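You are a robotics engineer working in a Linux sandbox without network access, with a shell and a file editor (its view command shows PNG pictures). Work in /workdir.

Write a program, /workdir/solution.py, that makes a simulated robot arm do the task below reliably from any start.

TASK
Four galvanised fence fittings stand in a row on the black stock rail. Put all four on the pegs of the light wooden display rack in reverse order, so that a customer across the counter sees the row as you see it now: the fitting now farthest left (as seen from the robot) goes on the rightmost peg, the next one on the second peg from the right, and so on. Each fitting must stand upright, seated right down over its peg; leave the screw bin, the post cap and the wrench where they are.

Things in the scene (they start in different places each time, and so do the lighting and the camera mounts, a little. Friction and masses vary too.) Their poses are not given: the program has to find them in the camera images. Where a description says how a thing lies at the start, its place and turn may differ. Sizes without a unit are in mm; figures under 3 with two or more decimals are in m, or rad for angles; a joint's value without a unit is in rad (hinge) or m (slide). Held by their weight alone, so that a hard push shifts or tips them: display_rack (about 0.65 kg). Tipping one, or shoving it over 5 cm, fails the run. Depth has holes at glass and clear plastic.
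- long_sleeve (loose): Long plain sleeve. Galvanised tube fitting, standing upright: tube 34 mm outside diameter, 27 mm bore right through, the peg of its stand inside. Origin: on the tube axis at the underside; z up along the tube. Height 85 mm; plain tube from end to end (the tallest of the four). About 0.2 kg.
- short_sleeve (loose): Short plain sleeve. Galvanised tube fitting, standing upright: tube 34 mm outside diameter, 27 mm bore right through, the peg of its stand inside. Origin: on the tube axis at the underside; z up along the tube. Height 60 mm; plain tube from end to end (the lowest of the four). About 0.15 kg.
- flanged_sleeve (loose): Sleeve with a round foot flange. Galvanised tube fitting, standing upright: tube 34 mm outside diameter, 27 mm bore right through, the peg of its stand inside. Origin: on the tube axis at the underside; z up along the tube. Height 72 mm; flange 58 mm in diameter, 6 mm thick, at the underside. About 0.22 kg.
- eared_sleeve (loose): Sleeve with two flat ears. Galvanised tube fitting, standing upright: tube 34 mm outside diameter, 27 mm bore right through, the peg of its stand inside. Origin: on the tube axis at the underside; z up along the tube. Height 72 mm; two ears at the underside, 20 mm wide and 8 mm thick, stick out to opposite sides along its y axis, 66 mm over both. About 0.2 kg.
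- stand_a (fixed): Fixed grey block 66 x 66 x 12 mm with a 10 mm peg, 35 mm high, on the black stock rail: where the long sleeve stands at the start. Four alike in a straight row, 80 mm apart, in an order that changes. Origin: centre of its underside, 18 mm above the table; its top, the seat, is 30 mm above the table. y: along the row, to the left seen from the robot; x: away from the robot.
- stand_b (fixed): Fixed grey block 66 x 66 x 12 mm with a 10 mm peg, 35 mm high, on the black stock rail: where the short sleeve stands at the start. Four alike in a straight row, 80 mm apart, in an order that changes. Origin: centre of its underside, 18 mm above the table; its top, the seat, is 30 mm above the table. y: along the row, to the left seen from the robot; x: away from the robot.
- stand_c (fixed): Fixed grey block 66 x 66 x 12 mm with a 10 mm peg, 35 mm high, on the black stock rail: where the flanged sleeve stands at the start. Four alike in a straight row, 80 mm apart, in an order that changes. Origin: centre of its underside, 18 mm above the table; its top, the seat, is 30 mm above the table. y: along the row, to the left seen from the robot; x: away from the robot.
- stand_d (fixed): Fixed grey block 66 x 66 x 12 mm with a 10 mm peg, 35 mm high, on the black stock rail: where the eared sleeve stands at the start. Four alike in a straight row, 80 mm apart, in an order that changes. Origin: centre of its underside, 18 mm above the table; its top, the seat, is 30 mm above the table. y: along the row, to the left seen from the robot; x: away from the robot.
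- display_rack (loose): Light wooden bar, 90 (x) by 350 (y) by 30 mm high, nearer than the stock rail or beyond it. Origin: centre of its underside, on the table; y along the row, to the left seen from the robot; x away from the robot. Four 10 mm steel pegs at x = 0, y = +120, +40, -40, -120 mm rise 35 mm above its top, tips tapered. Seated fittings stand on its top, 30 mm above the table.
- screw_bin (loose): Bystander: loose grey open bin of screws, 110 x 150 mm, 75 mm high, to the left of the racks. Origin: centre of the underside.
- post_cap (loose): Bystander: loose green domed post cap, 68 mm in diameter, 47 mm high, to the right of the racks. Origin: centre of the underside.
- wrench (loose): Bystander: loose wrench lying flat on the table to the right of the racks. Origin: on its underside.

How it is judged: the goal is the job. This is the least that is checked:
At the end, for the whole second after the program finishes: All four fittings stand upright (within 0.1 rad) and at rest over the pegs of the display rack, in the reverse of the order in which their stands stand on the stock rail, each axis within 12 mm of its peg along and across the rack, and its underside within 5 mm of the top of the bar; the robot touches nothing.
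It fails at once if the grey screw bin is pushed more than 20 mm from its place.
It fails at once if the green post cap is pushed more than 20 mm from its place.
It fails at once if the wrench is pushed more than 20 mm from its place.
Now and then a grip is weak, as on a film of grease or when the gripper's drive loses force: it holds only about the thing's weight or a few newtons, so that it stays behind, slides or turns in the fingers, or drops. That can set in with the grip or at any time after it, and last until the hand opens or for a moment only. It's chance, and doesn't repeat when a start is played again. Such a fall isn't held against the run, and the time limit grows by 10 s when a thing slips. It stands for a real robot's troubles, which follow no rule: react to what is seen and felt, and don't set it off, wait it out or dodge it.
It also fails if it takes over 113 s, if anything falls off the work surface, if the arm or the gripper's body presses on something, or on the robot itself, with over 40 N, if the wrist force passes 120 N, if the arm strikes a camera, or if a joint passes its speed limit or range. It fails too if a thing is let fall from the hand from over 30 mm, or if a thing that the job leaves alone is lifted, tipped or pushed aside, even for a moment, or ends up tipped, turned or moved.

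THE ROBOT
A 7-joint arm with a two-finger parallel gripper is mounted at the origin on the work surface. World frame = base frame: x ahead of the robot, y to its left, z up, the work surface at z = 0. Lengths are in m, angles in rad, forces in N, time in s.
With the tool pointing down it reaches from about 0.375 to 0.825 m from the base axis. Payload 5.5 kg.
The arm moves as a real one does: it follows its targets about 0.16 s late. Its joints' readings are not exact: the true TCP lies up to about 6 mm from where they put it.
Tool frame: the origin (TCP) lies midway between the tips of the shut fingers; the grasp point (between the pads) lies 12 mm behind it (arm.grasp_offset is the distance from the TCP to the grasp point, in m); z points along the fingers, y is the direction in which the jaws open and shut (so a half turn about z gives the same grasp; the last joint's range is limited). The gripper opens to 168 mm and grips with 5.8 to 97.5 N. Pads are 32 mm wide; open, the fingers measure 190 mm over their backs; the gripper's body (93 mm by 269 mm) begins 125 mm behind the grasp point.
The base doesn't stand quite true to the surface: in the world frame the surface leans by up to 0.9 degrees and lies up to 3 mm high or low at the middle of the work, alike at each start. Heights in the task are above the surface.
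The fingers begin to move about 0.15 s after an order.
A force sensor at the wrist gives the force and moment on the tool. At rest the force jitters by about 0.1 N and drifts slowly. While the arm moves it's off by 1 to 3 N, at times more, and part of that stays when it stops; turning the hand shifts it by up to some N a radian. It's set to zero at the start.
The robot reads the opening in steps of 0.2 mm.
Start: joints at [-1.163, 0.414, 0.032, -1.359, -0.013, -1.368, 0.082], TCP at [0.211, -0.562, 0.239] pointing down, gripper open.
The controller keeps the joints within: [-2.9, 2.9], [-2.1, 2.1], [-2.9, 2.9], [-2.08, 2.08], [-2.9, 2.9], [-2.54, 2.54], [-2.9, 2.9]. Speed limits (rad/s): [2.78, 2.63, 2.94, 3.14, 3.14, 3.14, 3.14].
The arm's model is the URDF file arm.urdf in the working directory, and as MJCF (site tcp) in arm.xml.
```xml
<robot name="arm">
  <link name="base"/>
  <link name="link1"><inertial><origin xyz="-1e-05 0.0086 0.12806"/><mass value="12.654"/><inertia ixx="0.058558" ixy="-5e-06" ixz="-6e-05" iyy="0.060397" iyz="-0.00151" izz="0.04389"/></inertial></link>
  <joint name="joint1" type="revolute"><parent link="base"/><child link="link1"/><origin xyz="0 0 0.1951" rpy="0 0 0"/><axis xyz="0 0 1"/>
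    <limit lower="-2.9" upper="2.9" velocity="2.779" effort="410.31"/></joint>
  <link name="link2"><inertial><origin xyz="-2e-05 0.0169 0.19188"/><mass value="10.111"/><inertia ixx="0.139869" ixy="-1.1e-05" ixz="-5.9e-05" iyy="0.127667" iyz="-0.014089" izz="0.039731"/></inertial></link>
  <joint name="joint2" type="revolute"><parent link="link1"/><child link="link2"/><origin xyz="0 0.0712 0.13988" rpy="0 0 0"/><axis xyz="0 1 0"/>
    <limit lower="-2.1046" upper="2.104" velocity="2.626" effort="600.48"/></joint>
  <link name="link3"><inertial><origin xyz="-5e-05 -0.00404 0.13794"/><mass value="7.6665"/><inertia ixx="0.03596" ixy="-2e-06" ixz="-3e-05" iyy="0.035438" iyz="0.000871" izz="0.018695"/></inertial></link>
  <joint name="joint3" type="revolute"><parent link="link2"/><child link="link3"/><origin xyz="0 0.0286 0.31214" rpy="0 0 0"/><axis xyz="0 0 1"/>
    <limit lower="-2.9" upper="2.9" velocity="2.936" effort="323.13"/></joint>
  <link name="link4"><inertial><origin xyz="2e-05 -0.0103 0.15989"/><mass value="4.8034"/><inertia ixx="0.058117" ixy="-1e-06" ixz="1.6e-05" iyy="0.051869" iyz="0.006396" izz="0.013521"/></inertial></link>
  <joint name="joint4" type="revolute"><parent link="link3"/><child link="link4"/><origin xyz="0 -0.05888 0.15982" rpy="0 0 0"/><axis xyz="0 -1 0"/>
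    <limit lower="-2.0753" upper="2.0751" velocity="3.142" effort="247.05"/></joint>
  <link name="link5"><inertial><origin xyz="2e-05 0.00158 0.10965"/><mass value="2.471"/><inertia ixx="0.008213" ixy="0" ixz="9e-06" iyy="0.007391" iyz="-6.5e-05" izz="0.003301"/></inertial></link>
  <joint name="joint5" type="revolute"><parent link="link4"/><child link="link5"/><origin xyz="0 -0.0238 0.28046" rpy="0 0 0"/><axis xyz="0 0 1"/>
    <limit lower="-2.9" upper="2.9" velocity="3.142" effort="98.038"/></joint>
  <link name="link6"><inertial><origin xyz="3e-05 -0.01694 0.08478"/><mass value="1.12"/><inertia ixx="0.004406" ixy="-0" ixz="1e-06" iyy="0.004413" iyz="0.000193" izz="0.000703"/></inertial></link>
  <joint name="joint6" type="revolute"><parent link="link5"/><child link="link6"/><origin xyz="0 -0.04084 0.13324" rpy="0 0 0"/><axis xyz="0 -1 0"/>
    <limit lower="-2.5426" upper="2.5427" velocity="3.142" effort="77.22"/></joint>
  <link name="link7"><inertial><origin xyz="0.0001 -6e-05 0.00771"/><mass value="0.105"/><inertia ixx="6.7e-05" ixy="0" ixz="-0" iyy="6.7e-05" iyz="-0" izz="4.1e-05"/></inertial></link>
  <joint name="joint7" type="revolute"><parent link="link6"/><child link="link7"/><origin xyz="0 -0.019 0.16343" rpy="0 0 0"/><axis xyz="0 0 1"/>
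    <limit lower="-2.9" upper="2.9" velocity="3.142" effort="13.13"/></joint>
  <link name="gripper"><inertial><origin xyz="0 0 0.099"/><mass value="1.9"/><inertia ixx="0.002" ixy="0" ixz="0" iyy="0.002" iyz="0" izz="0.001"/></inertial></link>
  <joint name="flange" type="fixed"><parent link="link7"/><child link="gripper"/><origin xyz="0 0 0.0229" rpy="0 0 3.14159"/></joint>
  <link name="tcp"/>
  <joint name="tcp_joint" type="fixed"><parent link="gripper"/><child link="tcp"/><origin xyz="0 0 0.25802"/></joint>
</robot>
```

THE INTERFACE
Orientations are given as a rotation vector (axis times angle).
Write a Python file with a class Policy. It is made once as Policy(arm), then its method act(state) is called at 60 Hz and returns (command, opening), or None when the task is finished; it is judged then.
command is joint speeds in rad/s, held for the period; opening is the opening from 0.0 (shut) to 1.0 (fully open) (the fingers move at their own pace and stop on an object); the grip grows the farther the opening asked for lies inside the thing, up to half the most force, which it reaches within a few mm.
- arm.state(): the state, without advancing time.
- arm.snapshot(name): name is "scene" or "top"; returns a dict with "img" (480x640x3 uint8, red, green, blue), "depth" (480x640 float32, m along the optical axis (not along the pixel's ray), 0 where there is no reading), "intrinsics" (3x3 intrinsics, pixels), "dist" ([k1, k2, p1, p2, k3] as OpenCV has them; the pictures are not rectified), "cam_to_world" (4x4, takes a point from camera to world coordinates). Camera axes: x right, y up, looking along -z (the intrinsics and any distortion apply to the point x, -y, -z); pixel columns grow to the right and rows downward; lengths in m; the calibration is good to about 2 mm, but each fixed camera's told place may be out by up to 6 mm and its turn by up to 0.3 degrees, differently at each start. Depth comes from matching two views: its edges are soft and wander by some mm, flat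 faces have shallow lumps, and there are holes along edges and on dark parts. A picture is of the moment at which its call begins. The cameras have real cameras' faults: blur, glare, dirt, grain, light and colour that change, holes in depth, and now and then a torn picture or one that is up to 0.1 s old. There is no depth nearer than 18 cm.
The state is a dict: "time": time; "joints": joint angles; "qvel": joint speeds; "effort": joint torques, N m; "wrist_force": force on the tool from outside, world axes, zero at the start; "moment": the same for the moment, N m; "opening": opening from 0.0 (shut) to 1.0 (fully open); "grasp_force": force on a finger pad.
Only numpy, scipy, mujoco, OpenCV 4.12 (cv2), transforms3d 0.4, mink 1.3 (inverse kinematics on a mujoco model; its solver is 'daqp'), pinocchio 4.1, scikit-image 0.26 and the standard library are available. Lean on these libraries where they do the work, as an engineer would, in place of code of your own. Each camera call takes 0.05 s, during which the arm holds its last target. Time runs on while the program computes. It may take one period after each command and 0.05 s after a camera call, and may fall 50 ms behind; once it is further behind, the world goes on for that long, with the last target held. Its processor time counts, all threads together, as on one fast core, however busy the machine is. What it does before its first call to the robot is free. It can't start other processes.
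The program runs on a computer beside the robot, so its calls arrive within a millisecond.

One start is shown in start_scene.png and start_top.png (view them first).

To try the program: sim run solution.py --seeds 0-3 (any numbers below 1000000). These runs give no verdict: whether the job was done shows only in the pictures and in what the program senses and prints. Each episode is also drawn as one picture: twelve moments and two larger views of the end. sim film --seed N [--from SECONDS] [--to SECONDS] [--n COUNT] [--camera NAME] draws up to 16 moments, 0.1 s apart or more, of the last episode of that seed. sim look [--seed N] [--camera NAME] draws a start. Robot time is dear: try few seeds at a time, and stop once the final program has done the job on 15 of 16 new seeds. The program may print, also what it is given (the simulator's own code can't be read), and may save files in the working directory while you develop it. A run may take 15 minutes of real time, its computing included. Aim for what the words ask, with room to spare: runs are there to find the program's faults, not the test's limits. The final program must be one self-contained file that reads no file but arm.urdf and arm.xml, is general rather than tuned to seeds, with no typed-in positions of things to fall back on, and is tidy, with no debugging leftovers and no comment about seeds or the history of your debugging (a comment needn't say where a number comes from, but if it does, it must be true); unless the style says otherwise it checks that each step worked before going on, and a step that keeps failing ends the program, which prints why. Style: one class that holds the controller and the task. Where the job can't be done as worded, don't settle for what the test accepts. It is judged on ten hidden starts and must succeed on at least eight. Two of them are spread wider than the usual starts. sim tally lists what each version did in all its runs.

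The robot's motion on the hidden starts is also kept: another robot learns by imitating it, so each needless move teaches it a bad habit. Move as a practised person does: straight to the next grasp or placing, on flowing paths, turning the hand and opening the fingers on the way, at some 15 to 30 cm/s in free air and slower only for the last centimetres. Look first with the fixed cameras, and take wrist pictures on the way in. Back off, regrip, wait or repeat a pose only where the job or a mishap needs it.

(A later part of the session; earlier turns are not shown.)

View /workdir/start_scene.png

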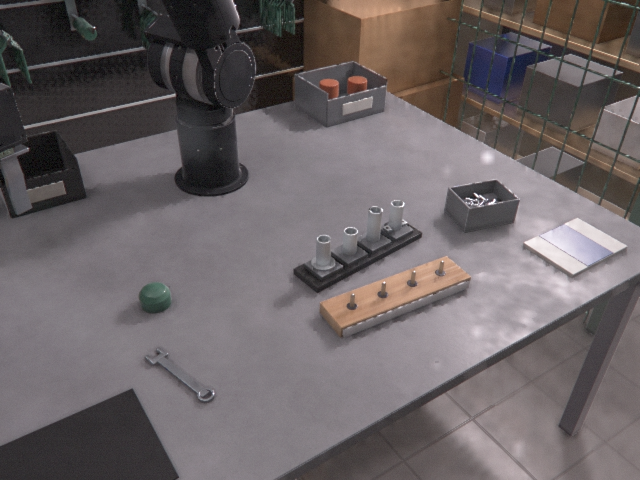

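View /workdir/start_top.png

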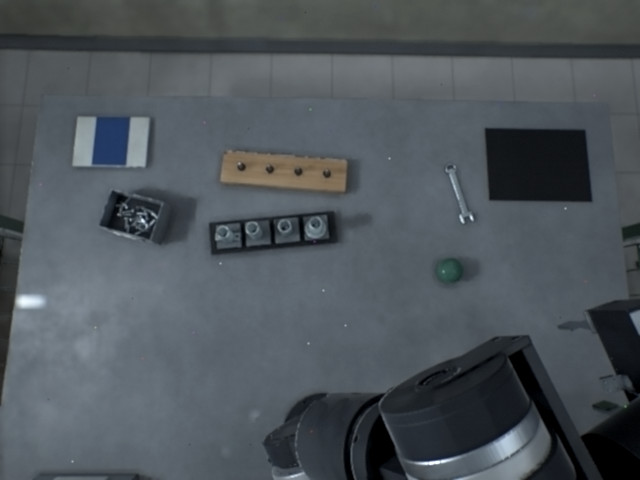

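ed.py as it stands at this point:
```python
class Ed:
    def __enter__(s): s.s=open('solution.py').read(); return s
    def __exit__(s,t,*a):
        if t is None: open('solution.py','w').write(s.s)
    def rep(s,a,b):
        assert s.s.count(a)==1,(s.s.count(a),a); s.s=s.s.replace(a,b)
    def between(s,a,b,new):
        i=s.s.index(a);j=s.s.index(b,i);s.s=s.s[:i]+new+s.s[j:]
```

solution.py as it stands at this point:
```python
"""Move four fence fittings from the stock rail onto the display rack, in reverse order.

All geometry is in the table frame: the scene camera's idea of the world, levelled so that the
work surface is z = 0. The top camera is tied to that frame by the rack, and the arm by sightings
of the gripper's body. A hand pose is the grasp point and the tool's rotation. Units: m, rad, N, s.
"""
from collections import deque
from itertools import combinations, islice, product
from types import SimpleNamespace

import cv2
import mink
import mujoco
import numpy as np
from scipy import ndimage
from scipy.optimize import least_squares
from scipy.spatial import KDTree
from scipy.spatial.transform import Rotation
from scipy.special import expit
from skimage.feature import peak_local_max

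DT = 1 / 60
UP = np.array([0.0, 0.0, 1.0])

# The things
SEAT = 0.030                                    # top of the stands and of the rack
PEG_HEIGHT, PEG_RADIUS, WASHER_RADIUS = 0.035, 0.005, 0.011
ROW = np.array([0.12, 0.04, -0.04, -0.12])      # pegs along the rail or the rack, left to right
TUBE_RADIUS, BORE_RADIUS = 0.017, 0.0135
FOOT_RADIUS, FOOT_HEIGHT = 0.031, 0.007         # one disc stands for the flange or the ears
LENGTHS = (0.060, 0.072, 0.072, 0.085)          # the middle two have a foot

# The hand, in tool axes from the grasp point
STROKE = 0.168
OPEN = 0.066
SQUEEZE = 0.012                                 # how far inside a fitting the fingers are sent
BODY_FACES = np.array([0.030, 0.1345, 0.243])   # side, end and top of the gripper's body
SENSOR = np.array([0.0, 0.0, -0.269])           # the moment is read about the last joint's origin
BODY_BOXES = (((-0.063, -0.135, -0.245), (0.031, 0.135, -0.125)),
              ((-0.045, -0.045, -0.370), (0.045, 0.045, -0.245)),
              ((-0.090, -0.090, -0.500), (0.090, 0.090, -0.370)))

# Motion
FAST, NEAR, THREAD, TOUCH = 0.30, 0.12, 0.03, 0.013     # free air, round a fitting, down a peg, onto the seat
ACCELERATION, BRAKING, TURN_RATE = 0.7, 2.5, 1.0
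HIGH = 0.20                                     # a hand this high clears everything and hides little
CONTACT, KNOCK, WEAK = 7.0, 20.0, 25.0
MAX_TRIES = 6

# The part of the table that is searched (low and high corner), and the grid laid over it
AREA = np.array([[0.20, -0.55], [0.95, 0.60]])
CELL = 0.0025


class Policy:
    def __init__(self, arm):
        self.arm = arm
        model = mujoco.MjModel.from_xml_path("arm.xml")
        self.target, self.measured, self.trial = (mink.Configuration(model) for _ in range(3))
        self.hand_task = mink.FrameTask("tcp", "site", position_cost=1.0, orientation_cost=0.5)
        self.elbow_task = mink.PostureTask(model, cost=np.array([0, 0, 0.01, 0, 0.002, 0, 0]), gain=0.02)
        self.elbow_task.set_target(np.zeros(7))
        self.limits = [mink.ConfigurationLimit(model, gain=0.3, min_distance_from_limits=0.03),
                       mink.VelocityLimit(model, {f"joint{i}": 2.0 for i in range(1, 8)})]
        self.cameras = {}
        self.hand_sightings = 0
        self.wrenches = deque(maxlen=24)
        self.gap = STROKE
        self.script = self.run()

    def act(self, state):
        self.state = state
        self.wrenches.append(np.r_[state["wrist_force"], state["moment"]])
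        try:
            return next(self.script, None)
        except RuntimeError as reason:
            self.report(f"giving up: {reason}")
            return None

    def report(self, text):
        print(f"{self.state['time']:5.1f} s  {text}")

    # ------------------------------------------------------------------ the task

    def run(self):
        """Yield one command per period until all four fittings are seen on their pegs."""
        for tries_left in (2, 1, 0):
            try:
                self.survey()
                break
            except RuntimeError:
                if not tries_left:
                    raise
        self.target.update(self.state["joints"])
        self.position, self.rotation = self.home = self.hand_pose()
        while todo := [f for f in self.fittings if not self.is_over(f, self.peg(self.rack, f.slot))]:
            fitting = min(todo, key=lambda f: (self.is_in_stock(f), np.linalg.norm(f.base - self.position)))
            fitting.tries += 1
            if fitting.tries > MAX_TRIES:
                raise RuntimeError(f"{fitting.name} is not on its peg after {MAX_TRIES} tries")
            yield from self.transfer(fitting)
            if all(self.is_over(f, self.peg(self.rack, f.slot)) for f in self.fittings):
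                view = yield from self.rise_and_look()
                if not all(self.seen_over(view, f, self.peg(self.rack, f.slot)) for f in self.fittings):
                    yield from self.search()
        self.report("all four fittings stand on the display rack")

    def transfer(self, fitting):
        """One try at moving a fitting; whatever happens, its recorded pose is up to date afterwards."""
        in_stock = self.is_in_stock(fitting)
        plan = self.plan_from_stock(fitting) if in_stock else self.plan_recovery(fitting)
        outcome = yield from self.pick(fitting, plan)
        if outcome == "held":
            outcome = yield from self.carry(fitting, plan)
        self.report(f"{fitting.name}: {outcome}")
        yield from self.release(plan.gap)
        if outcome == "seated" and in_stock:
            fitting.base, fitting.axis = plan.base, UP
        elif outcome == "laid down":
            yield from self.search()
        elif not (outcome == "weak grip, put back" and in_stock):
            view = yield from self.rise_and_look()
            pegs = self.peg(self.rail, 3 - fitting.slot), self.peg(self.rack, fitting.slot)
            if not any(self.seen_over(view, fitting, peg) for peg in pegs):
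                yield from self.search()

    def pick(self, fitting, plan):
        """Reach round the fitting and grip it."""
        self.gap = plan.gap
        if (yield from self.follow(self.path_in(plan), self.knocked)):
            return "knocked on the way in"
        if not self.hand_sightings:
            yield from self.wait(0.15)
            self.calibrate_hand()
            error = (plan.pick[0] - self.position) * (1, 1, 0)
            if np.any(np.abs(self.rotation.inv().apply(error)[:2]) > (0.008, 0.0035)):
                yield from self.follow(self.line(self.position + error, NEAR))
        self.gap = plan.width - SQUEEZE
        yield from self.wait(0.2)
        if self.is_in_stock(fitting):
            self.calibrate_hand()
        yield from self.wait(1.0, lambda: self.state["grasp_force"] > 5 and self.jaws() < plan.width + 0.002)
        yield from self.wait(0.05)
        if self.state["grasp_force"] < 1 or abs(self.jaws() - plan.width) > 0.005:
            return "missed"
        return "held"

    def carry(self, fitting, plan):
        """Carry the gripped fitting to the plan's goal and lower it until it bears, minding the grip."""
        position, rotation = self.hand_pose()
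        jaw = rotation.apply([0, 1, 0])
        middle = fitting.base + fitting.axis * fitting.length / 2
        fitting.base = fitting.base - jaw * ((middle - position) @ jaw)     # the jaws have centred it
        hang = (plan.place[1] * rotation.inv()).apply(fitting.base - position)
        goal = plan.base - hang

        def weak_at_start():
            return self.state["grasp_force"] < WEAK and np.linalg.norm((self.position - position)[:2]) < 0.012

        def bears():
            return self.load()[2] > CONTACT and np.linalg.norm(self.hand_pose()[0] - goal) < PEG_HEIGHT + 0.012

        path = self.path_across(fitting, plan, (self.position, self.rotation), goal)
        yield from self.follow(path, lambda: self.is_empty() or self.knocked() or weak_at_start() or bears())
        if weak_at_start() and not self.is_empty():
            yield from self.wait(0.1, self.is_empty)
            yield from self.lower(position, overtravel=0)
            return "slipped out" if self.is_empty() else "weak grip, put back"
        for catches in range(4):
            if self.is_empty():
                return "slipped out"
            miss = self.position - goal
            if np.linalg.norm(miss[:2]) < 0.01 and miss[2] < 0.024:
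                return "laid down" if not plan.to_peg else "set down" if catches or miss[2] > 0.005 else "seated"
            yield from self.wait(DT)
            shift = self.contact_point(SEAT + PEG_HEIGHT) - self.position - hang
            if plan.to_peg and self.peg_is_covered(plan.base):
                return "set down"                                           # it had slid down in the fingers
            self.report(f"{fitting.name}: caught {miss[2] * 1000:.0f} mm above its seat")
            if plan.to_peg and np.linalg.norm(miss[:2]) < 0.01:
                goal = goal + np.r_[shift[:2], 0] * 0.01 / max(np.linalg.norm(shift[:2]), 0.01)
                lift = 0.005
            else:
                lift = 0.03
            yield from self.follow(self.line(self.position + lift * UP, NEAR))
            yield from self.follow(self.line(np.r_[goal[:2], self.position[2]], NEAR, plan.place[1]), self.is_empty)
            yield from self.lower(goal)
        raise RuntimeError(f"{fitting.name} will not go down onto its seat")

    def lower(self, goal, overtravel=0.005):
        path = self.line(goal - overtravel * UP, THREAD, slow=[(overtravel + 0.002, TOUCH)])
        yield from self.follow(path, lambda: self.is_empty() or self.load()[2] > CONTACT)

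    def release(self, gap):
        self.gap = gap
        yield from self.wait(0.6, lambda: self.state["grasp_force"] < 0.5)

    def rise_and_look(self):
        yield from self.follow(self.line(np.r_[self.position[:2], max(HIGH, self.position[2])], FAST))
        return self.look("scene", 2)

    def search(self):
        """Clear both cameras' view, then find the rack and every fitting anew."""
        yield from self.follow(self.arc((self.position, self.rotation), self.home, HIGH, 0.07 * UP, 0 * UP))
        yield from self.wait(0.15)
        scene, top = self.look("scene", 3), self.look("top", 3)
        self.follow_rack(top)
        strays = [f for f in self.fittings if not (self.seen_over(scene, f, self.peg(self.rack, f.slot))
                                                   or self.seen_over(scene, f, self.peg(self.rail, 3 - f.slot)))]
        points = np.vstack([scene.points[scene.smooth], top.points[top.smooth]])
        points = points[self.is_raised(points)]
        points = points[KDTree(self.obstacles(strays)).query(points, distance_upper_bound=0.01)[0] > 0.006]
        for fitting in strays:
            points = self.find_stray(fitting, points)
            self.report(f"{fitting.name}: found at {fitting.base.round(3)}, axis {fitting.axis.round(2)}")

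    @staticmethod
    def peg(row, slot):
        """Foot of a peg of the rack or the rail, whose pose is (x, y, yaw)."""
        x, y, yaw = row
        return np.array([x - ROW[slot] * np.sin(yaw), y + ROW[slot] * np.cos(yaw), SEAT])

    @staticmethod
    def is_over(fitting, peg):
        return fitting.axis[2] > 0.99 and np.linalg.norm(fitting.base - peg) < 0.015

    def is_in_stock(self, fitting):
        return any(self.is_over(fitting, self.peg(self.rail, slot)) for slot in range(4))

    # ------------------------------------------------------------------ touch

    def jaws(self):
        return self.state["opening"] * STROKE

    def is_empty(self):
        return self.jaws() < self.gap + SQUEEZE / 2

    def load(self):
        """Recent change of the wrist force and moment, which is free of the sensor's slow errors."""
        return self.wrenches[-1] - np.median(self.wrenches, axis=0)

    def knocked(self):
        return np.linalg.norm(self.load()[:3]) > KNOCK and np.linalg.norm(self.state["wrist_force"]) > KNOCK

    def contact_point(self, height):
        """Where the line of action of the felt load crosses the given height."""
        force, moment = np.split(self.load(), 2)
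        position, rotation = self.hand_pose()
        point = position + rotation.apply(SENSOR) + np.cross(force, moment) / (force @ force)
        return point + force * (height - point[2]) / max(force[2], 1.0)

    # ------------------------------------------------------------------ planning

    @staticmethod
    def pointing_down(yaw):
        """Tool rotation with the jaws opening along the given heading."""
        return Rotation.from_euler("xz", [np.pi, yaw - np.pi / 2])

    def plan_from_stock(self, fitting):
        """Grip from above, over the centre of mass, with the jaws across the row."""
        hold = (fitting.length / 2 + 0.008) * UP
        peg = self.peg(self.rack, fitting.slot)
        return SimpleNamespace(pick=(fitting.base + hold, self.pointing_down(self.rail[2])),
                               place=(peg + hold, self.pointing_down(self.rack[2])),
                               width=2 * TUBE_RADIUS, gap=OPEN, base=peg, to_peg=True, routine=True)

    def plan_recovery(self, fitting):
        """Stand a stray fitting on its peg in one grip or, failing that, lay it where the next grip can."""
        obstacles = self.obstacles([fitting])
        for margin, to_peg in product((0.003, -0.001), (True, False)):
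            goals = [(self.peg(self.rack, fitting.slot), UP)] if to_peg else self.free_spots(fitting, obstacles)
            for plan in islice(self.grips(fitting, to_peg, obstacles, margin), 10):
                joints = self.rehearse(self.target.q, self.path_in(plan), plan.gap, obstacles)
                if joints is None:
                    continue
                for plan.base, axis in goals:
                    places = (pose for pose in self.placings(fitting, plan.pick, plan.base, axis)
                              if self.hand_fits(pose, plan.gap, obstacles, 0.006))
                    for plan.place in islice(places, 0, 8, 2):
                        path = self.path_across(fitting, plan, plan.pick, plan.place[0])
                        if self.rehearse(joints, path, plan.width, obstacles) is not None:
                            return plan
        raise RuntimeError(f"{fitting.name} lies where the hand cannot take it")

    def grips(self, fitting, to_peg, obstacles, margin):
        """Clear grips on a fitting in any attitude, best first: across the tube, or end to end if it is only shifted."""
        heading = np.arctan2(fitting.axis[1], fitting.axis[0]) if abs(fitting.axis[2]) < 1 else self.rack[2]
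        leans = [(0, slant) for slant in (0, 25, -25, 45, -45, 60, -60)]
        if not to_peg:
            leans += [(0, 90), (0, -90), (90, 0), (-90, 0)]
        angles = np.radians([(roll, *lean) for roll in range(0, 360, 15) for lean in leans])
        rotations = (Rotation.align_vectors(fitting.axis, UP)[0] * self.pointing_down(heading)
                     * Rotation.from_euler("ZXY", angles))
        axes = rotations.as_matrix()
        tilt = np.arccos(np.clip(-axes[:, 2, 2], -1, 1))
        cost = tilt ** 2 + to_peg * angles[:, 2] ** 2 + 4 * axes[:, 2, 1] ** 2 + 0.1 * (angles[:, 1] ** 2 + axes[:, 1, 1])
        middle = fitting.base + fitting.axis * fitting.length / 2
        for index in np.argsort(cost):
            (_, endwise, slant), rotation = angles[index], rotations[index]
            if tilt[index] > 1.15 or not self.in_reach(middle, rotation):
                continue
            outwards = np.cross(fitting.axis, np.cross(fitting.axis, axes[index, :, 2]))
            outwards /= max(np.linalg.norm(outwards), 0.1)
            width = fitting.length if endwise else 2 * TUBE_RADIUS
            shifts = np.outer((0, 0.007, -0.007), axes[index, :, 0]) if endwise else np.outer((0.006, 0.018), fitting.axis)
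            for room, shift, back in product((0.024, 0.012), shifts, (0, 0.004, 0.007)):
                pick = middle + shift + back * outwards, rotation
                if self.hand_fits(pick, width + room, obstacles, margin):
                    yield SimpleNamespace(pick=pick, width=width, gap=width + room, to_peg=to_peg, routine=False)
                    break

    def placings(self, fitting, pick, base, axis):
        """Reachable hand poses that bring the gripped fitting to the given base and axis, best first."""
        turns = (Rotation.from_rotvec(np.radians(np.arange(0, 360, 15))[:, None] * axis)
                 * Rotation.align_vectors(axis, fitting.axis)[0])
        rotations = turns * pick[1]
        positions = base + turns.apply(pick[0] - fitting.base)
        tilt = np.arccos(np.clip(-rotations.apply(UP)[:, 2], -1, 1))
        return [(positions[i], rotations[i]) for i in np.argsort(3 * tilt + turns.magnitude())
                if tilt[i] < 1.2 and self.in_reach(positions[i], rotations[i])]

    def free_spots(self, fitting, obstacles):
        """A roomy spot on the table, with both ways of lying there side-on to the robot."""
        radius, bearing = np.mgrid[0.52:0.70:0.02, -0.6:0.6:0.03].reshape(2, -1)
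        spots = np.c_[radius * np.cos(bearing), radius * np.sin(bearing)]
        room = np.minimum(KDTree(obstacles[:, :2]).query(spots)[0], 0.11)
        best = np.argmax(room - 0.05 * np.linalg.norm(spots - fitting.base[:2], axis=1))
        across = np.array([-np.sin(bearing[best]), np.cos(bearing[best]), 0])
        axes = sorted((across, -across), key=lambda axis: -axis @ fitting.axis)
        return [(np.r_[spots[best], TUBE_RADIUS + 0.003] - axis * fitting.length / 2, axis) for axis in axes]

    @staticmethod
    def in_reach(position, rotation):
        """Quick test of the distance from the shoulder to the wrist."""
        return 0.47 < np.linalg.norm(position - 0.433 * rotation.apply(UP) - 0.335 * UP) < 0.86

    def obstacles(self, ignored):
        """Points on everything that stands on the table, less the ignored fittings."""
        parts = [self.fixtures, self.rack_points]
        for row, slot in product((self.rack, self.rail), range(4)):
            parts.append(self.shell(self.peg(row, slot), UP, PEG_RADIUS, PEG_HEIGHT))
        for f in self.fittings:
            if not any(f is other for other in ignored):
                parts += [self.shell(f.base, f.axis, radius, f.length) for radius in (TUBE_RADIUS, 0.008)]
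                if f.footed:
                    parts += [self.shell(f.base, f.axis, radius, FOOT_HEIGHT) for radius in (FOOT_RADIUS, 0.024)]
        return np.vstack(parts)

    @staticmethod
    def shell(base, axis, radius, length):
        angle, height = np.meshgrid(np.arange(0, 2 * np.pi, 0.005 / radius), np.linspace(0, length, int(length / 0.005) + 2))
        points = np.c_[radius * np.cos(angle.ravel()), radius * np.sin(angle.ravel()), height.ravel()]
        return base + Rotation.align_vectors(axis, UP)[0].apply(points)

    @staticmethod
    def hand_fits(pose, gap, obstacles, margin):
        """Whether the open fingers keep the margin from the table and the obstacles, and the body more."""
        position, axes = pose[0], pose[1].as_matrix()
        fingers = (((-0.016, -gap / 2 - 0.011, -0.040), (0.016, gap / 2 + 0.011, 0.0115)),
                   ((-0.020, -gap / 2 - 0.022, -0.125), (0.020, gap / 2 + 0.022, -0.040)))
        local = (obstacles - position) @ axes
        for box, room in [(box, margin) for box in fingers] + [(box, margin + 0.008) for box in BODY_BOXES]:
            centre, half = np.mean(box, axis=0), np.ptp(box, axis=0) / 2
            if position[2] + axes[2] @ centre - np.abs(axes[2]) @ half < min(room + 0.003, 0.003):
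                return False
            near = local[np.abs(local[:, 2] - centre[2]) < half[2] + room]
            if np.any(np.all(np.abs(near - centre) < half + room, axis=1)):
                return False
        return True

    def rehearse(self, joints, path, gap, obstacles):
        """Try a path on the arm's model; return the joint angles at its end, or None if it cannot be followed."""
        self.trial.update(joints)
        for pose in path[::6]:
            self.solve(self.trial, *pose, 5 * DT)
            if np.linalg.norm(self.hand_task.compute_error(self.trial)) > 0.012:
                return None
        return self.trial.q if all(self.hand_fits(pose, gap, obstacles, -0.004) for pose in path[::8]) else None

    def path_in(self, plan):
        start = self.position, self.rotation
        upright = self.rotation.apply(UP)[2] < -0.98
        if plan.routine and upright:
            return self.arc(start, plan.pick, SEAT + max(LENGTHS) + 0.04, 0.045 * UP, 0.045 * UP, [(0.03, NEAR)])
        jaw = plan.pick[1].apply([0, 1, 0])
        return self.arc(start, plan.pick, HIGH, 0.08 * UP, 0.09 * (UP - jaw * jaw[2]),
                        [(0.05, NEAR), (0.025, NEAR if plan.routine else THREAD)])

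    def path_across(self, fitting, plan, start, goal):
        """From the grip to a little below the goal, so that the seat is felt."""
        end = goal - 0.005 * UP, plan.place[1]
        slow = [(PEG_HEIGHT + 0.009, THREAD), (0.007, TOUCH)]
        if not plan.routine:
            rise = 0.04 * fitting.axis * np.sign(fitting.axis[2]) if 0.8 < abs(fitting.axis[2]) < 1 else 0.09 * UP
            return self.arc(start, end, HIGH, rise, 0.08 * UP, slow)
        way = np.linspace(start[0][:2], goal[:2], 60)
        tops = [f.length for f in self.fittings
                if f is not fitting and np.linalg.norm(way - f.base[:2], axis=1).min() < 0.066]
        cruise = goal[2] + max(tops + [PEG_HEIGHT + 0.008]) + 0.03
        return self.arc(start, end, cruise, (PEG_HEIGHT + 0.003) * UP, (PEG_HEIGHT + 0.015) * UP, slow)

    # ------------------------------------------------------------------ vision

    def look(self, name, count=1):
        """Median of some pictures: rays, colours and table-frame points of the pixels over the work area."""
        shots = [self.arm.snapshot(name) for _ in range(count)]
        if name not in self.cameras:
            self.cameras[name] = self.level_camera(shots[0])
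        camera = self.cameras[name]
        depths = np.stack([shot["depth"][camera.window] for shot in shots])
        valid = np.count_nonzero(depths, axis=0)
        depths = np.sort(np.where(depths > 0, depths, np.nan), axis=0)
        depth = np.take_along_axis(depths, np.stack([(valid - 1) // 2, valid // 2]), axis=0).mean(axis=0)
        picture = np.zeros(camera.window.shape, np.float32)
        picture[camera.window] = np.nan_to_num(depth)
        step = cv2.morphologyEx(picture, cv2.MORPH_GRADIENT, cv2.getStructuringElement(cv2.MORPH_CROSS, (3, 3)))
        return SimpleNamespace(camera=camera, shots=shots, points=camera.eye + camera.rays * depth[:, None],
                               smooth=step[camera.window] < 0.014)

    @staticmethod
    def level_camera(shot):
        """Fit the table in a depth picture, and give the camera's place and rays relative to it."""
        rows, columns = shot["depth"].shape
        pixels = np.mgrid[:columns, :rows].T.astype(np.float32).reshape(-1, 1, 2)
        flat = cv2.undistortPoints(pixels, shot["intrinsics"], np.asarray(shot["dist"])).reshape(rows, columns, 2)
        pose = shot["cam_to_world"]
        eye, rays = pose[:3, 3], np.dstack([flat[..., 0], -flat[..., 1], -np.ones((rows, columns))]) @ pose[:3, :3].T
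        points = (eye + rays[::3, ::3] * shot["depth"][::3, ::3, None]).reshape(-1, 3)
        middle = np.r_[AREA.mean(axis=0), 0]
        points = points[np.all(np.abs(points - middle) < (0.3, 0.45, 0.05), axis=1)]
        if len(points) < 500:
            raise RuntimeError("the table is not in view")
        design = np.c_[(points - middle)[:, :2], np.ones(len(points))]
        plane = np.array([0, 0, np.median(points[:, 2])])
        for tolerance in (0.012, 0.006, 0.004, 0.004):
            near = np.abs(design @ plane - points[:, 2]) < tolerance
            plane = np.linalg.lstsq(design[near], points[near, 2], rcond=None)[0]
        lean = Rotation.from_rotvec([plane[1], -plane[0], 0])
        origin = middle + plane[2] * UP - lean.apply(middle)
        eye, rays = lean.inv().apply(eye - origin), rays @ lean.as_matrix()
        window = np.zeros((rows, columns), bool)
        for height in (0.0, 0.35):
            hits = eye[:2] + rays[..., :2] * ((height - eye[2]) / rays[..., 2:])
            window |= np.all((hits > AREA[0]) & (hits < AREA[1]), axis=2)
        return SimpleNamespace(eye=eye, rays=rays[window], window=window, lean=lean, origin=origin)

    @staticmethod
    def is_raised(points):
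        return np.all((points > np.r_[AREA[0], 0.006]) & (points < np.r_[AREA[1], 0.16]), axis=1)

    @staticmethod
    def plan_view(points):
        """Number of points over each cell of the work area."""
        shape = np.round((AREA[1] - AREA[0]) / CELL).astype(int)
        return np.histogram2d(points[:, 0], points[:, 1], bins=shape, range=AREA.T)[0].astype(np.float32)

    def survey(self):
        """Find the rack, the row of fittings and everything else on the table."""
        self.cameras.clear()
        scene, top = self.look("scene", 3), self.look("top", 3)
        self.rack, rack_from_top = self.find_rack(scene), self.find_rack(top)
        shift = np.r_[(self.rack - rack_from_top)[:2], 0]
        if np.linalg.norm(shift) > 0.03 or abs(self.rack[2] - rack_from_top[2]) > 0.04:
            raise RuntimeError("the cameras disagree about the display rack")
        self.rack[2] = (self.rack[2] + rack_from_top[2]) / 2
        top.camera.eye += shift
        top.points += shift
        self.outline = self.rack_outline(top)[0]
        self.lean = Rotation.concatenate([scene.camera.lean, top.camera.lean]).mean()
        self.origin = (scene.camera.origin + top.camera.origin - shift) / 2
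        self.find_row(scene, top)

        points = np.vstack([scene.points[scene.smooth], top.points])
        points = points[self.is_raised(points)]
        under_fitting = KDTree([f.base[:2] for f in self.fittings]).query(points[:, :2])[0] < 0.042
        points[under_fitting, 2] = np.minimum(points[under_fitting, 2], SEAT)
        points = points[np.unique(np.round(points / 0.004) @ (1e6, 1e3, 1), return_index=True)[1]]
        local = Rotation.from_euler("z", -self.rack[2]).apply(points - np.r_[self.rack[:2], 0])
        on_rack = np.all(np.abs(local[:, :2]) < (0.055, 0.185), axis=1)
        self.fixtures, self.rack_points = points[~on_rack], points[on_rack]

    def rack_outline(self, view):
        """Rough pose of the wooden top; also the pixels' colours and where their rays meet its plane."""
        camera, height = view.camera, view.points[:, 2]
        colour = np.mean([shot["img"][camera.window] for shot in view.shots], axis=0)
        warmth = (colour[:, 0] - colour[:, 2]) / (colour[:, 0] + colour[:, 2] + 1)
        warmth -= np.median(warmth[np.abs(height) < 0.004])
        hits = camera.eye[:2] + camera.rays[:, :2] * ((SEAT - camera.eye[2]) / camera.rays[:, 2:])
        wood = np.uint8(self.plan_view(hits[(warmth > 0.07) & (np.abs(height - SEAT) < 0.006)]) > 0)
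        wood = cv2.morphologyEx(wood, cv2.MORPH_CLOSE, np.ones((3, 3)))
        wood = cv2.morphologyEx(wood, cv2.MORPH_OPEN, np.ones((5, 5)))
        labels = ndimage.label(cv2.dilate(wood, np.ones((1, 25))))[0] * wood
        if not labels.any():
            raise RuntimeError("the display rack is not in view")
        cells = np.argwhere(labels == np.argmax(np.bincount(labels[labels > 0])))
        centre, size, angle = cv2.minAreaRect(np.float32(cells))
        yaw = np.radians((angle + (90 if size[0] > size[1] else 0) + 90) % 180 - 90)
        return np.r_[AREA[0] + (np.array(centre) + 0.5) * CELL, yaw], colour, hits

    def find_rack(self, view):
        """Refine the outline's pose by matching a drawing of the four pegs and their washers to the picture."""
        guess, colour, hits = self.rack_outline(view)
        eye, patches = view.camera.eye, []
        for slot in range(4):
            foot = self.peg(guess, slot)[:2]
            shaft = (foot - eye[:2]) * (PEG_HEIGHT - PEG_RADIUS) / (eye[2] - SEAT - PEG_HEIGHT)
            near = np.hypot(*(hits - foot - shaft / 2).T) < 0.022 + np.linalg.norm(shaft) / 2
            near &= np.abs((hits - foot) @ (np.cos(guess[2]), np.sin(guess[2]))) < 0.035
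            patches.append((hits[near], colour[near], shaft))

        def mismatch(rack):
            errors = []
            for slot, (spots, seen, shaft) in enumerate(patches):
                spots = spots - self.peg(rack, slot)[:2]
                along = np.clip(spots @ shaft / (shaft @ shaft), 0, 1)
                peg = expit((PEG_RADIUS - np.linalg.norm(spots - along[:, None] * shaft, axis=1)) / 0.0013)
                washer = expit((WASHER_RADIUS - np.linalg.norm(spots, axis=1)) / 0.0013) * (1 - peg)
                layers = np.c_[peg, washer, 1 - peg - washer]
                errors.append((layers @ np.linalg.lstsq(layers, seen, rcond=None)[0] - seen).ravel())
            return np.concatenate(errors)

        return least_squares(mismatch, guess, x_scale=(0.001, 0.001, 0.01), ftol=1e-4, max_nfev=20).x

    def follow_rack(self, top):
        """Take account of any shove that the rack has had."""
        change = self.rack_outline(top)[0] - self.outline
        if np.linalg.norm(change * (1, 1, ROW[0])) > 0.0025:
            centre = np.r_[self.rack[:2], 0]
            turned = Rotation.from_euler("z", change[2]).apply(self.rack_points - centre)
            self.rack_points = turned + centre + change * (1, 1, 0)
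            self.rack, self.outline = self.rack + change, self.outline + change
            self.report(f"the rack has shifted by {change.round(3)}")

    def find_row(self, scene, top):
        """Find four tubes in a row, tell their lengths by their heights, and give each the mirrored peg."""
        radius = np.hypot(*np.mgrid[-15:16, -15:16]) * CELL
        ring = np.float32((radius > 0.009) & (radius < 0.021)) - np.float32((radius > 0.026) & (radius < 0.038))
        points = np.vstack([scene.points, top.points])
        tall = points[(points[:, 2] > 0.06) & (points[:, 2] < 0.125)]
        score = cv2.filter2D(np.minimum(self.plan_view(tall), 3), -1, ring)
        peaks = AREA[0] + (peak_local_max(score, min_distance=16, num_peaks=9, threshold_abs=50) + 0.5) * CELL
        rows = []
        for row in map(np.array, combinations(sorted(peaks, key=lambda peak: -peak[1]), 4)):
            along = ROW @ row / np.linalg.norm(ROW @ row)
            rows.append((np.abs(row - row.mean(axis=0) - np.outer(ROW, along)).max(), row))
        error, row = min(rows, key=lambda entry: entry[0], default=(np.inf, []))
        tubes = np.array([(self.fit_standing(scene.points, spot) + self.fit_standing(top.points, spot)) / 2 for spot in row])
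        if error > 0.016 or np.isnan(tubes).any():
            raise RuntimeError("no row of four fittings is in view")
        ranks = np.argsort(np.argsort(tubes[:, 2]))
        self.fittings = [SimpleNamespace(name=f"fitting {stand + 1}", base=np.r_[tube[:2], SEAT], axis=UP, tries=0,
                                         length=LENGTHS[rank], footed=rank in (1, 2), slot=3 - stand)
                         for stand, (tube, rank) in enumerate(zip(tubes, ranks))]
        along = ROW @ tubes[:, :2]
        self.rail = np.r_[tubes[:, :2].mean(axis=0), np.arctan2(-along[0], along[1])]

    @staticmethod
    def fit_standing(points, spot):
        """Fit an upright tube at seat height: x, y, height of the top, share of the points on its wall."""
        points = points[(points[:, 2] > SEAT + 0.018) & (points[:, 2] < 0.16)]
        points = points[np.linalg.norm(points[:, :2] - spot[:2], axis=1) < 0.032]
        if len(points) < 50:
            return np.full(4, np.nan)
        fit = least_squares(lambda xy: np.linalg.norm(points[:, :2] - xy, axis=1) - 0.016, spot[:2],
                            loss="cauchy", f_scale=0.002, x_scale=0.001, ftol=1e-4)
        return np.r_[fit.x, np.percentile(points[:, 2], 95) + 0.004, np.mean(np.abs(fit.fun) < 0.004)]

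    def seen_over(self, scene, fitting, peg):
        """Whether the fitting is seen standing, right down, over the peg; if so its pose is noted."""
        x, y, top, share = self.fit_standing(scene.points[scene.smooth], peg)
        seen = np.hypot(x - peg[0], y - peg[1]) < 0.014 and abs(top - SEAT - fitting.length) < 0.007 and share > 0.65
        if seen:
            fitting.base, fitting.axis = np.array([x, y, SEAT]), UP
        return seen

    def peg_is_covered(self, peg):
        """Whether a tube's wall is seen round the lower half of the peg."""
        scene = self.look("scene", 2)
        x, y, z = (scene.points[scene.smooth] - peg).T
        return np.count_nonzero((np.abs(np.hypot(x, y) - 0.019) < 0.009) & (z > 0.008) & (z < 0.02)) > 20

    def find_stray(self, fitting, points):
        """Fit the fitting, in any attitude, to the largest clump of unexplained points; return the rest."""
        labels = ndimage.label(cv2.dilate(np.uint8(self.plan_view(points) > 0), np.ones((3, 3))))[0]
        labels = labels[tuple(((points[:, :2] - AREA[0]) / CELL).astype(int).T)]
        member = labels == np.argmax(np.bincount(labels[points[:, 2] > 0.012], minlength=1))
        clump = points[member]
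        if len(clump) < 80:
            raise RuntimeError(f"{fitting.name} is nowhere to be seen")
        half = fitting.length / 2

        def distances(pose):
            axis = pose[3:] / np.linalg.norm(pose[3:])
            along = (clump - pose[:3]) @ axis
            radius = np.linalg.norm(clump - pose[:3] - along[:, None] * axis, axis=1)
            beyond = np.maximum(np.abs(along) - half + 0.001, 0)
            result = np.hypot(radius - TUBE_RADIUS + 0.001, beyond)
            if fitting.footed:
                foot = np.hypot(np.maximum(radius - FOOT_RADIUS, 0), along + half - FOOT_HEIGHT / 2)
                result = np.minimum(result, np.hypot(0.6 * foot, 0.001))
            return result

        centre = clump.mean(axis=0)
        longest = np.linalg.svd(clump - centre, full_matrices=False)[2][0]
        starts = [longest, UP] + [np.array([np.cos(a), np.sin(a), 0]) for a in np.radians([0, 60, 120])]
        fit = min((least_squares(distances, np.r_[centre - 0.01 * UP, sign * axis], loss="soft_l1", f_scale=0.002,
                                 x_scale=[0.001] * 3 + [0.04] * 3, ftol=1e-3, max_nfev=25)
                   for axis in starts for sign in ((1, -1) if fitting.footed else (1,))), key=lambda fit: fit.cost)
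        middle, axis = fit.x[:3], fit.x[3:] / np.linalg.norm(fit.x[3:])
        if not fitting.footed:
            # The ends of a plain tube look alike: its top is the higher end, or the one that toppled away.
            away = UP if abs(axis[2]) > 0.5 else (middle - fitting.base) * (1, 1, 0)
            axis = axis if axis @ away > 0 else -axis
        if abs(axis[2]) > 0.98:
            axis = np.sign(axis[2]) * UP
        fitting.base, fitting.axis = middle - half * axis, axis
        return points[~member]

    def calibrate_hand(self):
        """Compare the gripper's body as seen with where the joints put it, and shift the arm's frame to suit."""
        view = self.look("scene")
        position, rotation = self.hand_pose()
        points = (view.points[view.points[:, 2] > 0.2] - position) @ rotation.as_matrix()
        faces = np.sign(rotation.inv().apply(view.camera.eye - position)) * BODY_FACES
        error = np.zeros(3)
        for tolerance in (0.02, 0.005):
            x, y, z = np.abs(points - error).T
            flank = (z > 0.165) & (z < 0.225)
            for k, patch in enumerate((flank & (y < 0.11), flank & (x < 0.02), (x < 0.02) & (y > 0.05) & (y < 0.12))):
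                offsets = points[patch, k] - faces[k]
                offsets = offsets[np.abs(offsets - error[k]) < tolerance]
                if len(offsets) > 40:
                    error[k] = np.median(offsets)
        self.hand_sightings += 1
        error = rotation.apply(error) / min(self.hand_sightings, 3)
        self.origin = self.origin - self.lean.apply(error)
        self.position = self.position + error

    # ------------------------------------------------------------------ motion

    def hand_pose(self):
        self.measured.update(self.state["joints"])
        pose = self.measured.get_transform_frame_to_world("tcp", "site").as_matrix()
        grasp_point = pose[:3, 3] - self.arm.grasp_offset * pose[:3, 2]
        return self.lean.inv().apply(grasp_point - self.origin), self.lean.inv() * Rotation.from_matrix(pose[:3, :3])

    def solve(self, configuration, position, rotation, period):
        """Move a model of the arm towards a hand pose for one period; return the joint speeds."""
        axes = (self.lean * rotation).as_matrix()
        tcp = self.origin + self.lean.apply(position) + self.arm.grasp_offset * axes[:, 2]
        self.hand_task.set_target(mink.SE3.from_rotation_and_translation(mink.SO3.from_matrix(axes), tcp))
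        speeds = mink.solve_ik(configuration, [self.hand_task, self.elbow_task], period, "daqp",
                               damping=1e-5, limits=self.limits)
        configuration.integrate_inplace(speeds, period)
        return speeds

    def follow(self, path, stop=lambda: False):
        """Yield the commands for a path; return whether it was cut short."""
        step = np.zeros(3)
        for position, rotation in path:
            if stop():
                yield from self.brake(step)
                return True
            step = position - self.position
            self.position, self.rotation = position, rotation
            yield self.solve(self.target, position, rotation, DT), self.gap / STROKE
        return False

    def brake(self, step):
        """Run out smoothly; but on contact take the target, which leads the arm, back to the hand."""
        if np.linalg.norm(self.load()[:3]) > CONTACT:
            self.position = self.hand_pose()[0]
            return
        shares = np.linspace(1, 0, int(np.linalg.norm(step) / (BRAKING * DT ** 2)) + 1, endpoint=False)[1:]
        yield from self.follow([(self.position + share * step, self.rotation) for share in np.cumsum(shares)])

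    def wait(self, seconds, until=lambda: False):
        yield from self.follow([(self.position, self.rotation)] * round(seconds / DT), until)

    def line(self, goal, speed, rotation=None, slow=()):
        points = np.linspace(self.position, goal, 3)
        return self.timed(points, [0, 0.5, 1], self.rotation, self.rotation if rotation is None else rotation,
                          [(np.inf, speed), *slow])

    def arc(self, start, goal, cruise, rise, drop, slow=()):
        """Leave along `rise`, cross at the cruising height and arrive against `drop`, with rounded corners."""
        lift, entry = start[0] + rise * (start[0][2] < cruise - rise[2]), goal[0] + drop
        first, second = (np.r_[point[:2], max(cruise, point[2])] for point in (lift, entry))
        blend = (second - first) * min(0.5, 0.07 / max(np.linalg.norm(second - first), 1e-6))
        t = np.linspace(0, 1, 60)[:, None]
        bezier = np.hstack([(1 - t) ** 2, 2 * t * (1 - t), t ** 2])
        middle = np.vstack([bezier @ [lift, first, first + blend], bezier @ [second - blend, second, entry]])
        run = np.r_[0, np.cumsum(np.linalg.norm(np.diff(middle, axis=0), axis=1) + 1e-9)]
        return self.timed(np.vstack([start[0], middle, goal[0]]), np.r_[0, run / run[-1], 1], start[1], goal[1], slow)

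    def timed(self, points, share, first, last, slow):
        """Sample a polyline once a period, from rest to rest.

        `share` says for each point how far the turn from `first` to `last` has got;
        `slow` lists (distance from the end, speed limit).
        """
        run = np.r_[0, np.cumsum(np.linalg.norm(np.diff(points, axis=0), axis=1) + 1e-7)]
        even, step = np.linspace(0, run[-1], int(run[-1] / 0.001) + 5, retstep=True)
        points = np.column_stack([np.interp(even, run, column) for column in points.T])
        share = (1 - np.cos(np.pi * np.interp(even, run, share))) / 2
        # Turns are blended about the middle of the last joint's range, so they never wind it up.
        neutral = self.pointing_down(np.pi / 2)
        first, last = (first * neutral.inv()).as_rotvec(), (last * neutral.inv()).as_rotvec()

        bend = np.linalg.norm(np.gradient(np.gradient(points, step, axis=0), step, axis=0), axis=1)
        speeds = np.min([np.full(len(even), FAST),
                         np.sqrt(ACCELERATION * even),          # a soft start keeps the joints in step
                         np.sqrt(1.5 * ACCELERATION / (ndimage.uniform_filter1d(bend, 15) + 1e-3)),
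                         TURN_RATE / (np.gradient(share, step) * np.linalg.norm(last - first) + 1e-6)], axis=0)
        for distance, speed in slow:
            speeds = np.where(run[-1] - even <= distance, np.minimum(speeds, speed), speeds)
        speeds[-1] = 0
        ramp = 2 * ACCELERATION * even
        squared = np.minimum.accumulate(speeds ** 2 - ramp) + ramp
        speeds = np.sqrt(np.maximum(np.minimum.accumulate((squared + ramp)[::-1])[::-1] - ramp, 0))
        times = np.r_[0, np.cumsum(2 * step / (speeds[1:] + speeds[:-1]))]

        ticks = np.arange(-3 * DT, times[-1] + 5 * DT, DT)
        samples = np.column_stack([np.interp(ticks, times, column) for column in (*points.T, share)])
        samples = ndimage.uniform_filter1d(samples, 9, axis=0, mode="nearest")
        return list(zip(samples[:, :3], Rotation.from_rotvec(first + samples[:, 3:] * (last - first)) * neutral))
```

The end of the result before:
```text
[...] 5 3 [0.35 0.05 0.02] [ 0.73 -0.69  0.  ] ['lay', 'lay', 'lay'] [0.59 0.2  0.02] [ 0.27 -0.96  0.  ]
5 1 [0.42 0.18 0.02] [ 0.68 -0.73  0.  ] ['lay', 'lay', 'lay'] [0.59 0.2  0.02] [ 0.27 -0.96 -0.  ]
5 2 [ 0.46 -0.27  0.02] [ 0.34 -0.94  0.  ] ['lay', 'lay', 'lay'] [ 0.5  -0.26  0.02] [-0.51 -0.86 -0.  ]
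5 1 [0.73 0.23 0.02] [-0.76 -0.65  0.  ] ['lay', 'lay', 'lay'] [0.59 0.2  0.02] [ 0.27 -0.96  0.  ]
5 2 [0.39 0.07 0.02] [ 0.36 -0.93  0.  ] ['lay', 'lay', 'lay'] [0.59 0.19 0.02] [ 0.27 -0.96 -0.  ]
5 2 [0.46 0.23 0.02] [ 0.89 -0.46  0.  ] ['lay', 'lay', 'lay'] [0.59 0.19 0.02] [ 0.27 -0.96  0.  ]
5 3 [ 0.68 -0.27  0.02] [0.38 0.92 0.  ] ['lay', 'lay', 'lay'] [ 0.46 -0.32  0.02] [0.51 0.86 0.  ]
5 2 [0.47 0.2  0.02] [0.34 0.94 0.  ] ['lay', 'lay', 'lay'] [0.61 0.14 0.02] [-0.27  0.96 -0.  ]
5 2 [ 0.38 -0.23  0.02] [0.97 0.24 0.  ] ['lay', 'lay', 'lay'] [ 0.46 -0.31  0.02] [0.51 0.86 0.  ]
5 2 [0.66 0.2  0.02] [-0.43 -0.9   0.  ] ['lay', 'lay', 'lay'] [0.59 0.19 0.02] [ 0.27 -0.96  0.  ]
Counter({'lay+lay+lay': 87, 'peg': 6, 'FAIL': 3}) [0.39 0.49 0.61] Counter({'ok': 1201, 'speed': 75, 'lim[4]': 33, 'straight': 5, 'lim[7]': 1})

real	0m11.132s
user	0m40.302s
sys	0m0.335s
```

```bash
cd /workdir; python - <<'E'
from ed import Ed
with Ed() as e:
    e.rep('''        fingers = (((-0.016, -gap / 2 - 0.011, -0.040), (0.016, gap / 2 + 0.011, 0.0115)),
''','''        fingers = (((-0.016, 0.013, -0.040), (0.016, gap / 2 + 0.011, 0.0115)),
                   ((-0.016, -gap / 2 - 0.011, -0.040), (0.016, -0.013, 0.0115)),
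''')
E
export OMP_NUM_THREADS=1 OPENBLAS_NUM_THREADS=1; time python plan_test.py | tail -30
```

```text
3 2 [ 0.78 -0.02  0.02] [-0.73  0.68  0.  ] ['FAIL'] [ 0.8  -0.04  0.02] [-0.73  0.68  0.  ]
5 2 [ 0.38 -0.23  0.02] [0.97 0.24 0.  ] ['lay', 'lay', 'lay'] [ 0.46 -0.31  0.02] [0.51 0.86 0.  ]
4 2 [0.36 0.19 0.02] [-0.99  0.12  0.  ] ['lay', 'lay', 'lay'] [ 0.5  -0.26  0.02] [0.41 0.91 0.  ]
4 3 [ 0.52 -0.15  0.02] [-0.69 -0.73  0.  ] ['lay', 'lay', 'lay'] [ 0.53 -0.2   0.02] [-0.41 -0.91  0.  ]
4 3 [0.61 0.39 0.02] [0.99 0.12 0.  ] ['lay', 'lay', 'lay'] [ 0.5  -0.26  0.02] [ 0.41  0.91 -0.  ]
4 3 [ 0.7  -0.13  0.02] [-0.05  1.    0.  ] ['lay', 'lay', 'lay'] [ 0.5  -0.26  0.02] [0.41 0.91 0.  ]
0 3 [ 0.39 -0.18  0.02] [-0.12  0.99  0.  ] ['lay', 'lay', 'lay'] [ 0.47 -0.23  0.02] [ 0.38  0.92 -0.  ]
0 2 [ 0.75 -0.17  0.02] [1.   0.02 0.  ] ['lay', 'lay', 'lay'] [ 0.47 -0.23  0.02] [0.38 0.92 0.  ]
0 2 [ 0.56 -0.17  0.02] [-0.31  0.95  0.  ] ['lay', 'lay', 'lay'] [ 0.47 -0.23  0.02] [0.38 0.92 0.  ]
0 2 [0.75 0.4  0.02] [1.   0.09 0.  ] ['lay', 'lay', 'lay'] [ 0.47 -0.23  0.02] [0.38 0.92 0.  ]
0 2 [0.4  0.32 0.02] [ 0.9  -0.43  0.  ] ['lay', 'lay', 'lay'] [0.46 0.33 0.02] [ 0.54 -0.84  0.  ]
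7 3 [ 0.5  -0.13  0.02] [-0.76  0.65  0.  ] ['lay', 'lay', 'lay'] [ 0.48 -0.2   0.02] [ 0.32  0.95 -0.  ]
7 3 [ 0.47 -0.19  0.02] [-0.85  0.53  0.  ] ['lay', 'lay', 'lay'] [ 0.48 -0.2   0.02] [0.32 0.95 0.  ]
7 0 [0.59 0.31 0.02] [-0.9   0.44  0.  ] ['FAIL'] [0.63 0.29 0.02] [-0.9   0.44  0.  ]
7 1 [0.7  0.33 0.02] [-0.99 -0.12  0.  ] ['lay', 'lay', 'lay'] [0.6  0.23 0.02] [-0.41  0.91  0.  ]
7 1 [0.41 0.15 0.02] [ 0.53 -0.85  0.  ] ['FAIL'] [0.4  0.17 0.02] [ 0.53 -0.85  0.  ]
2 3 [ 0.68 -0.24  0.02] [-0.3   0.95  0.  ] ['lay', 'lay', 'lay'] [ 0.52 -0.3   0.02] [ 0.43  0.9  -0.  ]
2 3 [ 0.41 -0.23  0.02] [-0.99 -0.14  0.  ] ['lay', 'lay', 'lay'] [ 0.54 -0.21  0.02] [-0.43 -0.9   0.  ]
2 2 [0.52 0.24 0.02] [-0.3  -0.95  0.  ] ['lay', 'lay', 'lay'] [0.53 0.24 0.02] [ 0.35 -0.94  0.  ]
6 3 [0.59 0.31 0.02] [-0.87  0.49  0.  ] ['lay', 'lay', 'lay'] [ 0.62 -0.22  0.02] [ 0.3   0.96 -0.  ]
6 3 [ 0.58 -0.1   0.02] [-0.8  0.6  0. ] ['lay', 'lay', 'lay'] [ 0.62 -0.22  0.02] [0.3  0.96 0.  ]
6 2 [ 0.72 -0.18  0.02] [ 1.   -0.04  0.  ] ['lay', 'lay', 'lay'] [ 0.62 -0.23  0.02] [0.3  0.96 0.  ]
6 3 [0.39 0.22 0.02] [0.26 0.97 0.  ] ['lay', 'lay', 'lay'] [ 0.62 -0.22  0.02] [0.3  0.96 0.  ]
6 3 [0.77 0.02 0.02] [0.31 0.95 0.  ] ['lay', 'lay', 'lay'] [ 0.62 -0.22  0.02] [0.3  0.96 0.  ]
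6 3 [ 0.48 -0.15  0.02] [0.39 0.92 0.  ] ['lay', 'lay', 'lay'] [ 0.62 -0.22  0.02] [0.3  0.96 0.  ]
6 3 [0.61 0.37 0.02] [0.71 0.71 0.  ] ['lay', 'lay', 'lay'] [ 0.62 -0.22  0.02] [0.3  0.96 0.  ]
Counter({'lay+peg': 36, 'peg': 34, 'lay+lay+lay': 23, 'FAIL': 3}) [0.17 0.56 0.71] Counter({'ok': 492, 'speed': 53, 'lim[4]': 11, 'straight': 6, 'lim[7]': 3})

real	0m9.726s
user	0m28.998s
sys	0m0.772s
```

```bash
cd /workdir; python - <<'E'
from ed import Ed
with Ed() as e:
    e.rep("(0, 25, -25, 45, -45, 60, -60)]","(0, 20, -20, 33, -33, 45, -45, 60, -60)]")
    e.rep('''            shifts = np.outer((0, 0.007, -0.007), axes[index, :, 0]) if endwise else np.outer((0.006, 0.018), fitting.axis)
''','''            if endwise:
                shifts = np.outer((0, 0.007, -0.007), axes[index, :, 0])
            else:                       # a hold near the top keeps a slanted hand clear of the neighbours on the rack
                near_top = fitting.length / 2 - 0.015
                shifts = np.outer((near_top, 0.004) if to_peg else (0, near_top, -0.015), fitting.axis)
''')
    e.rep("obstacles, margin), 10):","obstacles, margin), 14):")
    e.rep("plan.gap, obstacles, 0.006))","plan.gap, obstacles, 0.005))")
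E
export OMP_NUM_THREADS=1 OPENBLAS_NUM_THREADS=1; time python plan_test.py | tail -30
```

```text
5 2 [ 0.38 -0.23  0.02] [0.97 0.24 0.  ] ['lay', 'lay', 'lay'] [ 0.46 -0.31  0.02] [ 0.51  0.86 -0.  ]
0 2 [ 0.75 -0.17  0.02] [1.   0.02 0.  ] ['lay', 'lay', 'lay'] [ 0.47 -0.23  0.02] [0.38 0.92 0.  ]
0 2 [0.75 0.4  0.02] [1.   0.09 0.  ] ['lay', 'lay', 'lay'] [ 0.47 -0.23  0.02] [0.38 0.92 0.  ]
0 2 [0.4  0.32 0.02] [ 0.9  -0.43  0.  ] ['lay', 'lay', 'lay'] [0.46 0.33 0.02] [ 0.54 -0.84  0.  ]
7 1 [0.41 0.15 0.02] [ 0.53 -0.85  0.  ] ['FAIL'] [0.4  0.17 0.02] [ 0.53 -0.85  0.  ]
6 3 [0.59 0.31 0.02] [-0.87  0.49  0.  ] ['lay', 'lay', 'lay'] [ 0.62 -0.22  0.02] [ 0.3   0.96 -0.  ]
6 3 [ 0.58 -0.1   0.02] [-0.8  0.6  0. ] ['lay', 'lay', 'lay'] [ 0.62 -0.22  0.02] [0.3  0.96 0.  ]
6 3 [0.39 0.22 0.02] [0.26 0.97 0.  ] ['lay', 'lay', 'lay'] [ 0.62 -0.22  0.02] [0.3  0.96 0.  ]
6 3 [0.77 0.02 0.02] [0.31 0.95 0.  ] ['lay', 'lay', 'lay'] [ 0.62 -0.22  0.02] [0.3  0.96 0.  ]
6 3 [ 0.48 -0.15  0.02] [0.39 0.92 0.  ] ['lay', 'lay', 'lay'] [ 0.62 -0.22  0.02] [0.3  0.96 0.  ]
6 3 [0.61 0.37 0.02] [0.71 0.71 0.  ] ['lay', 'lay', 'lay'] [ 0.62 -0.22  0.02] [0.3  0.96 0.  ]
Counter({'lay+peg': 48, 'peg': 37, 'lay+lay+lay': 10, 'FAIL': 1}) [0.15 0.49 0.73] Counter({'ok': 405, 'speed': 62, 'lim[4]': 17, 'straight': 9, 'lim[7]': 4})

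real	0m8.828s
user	0m23.731s
sys	0m0.349s
```

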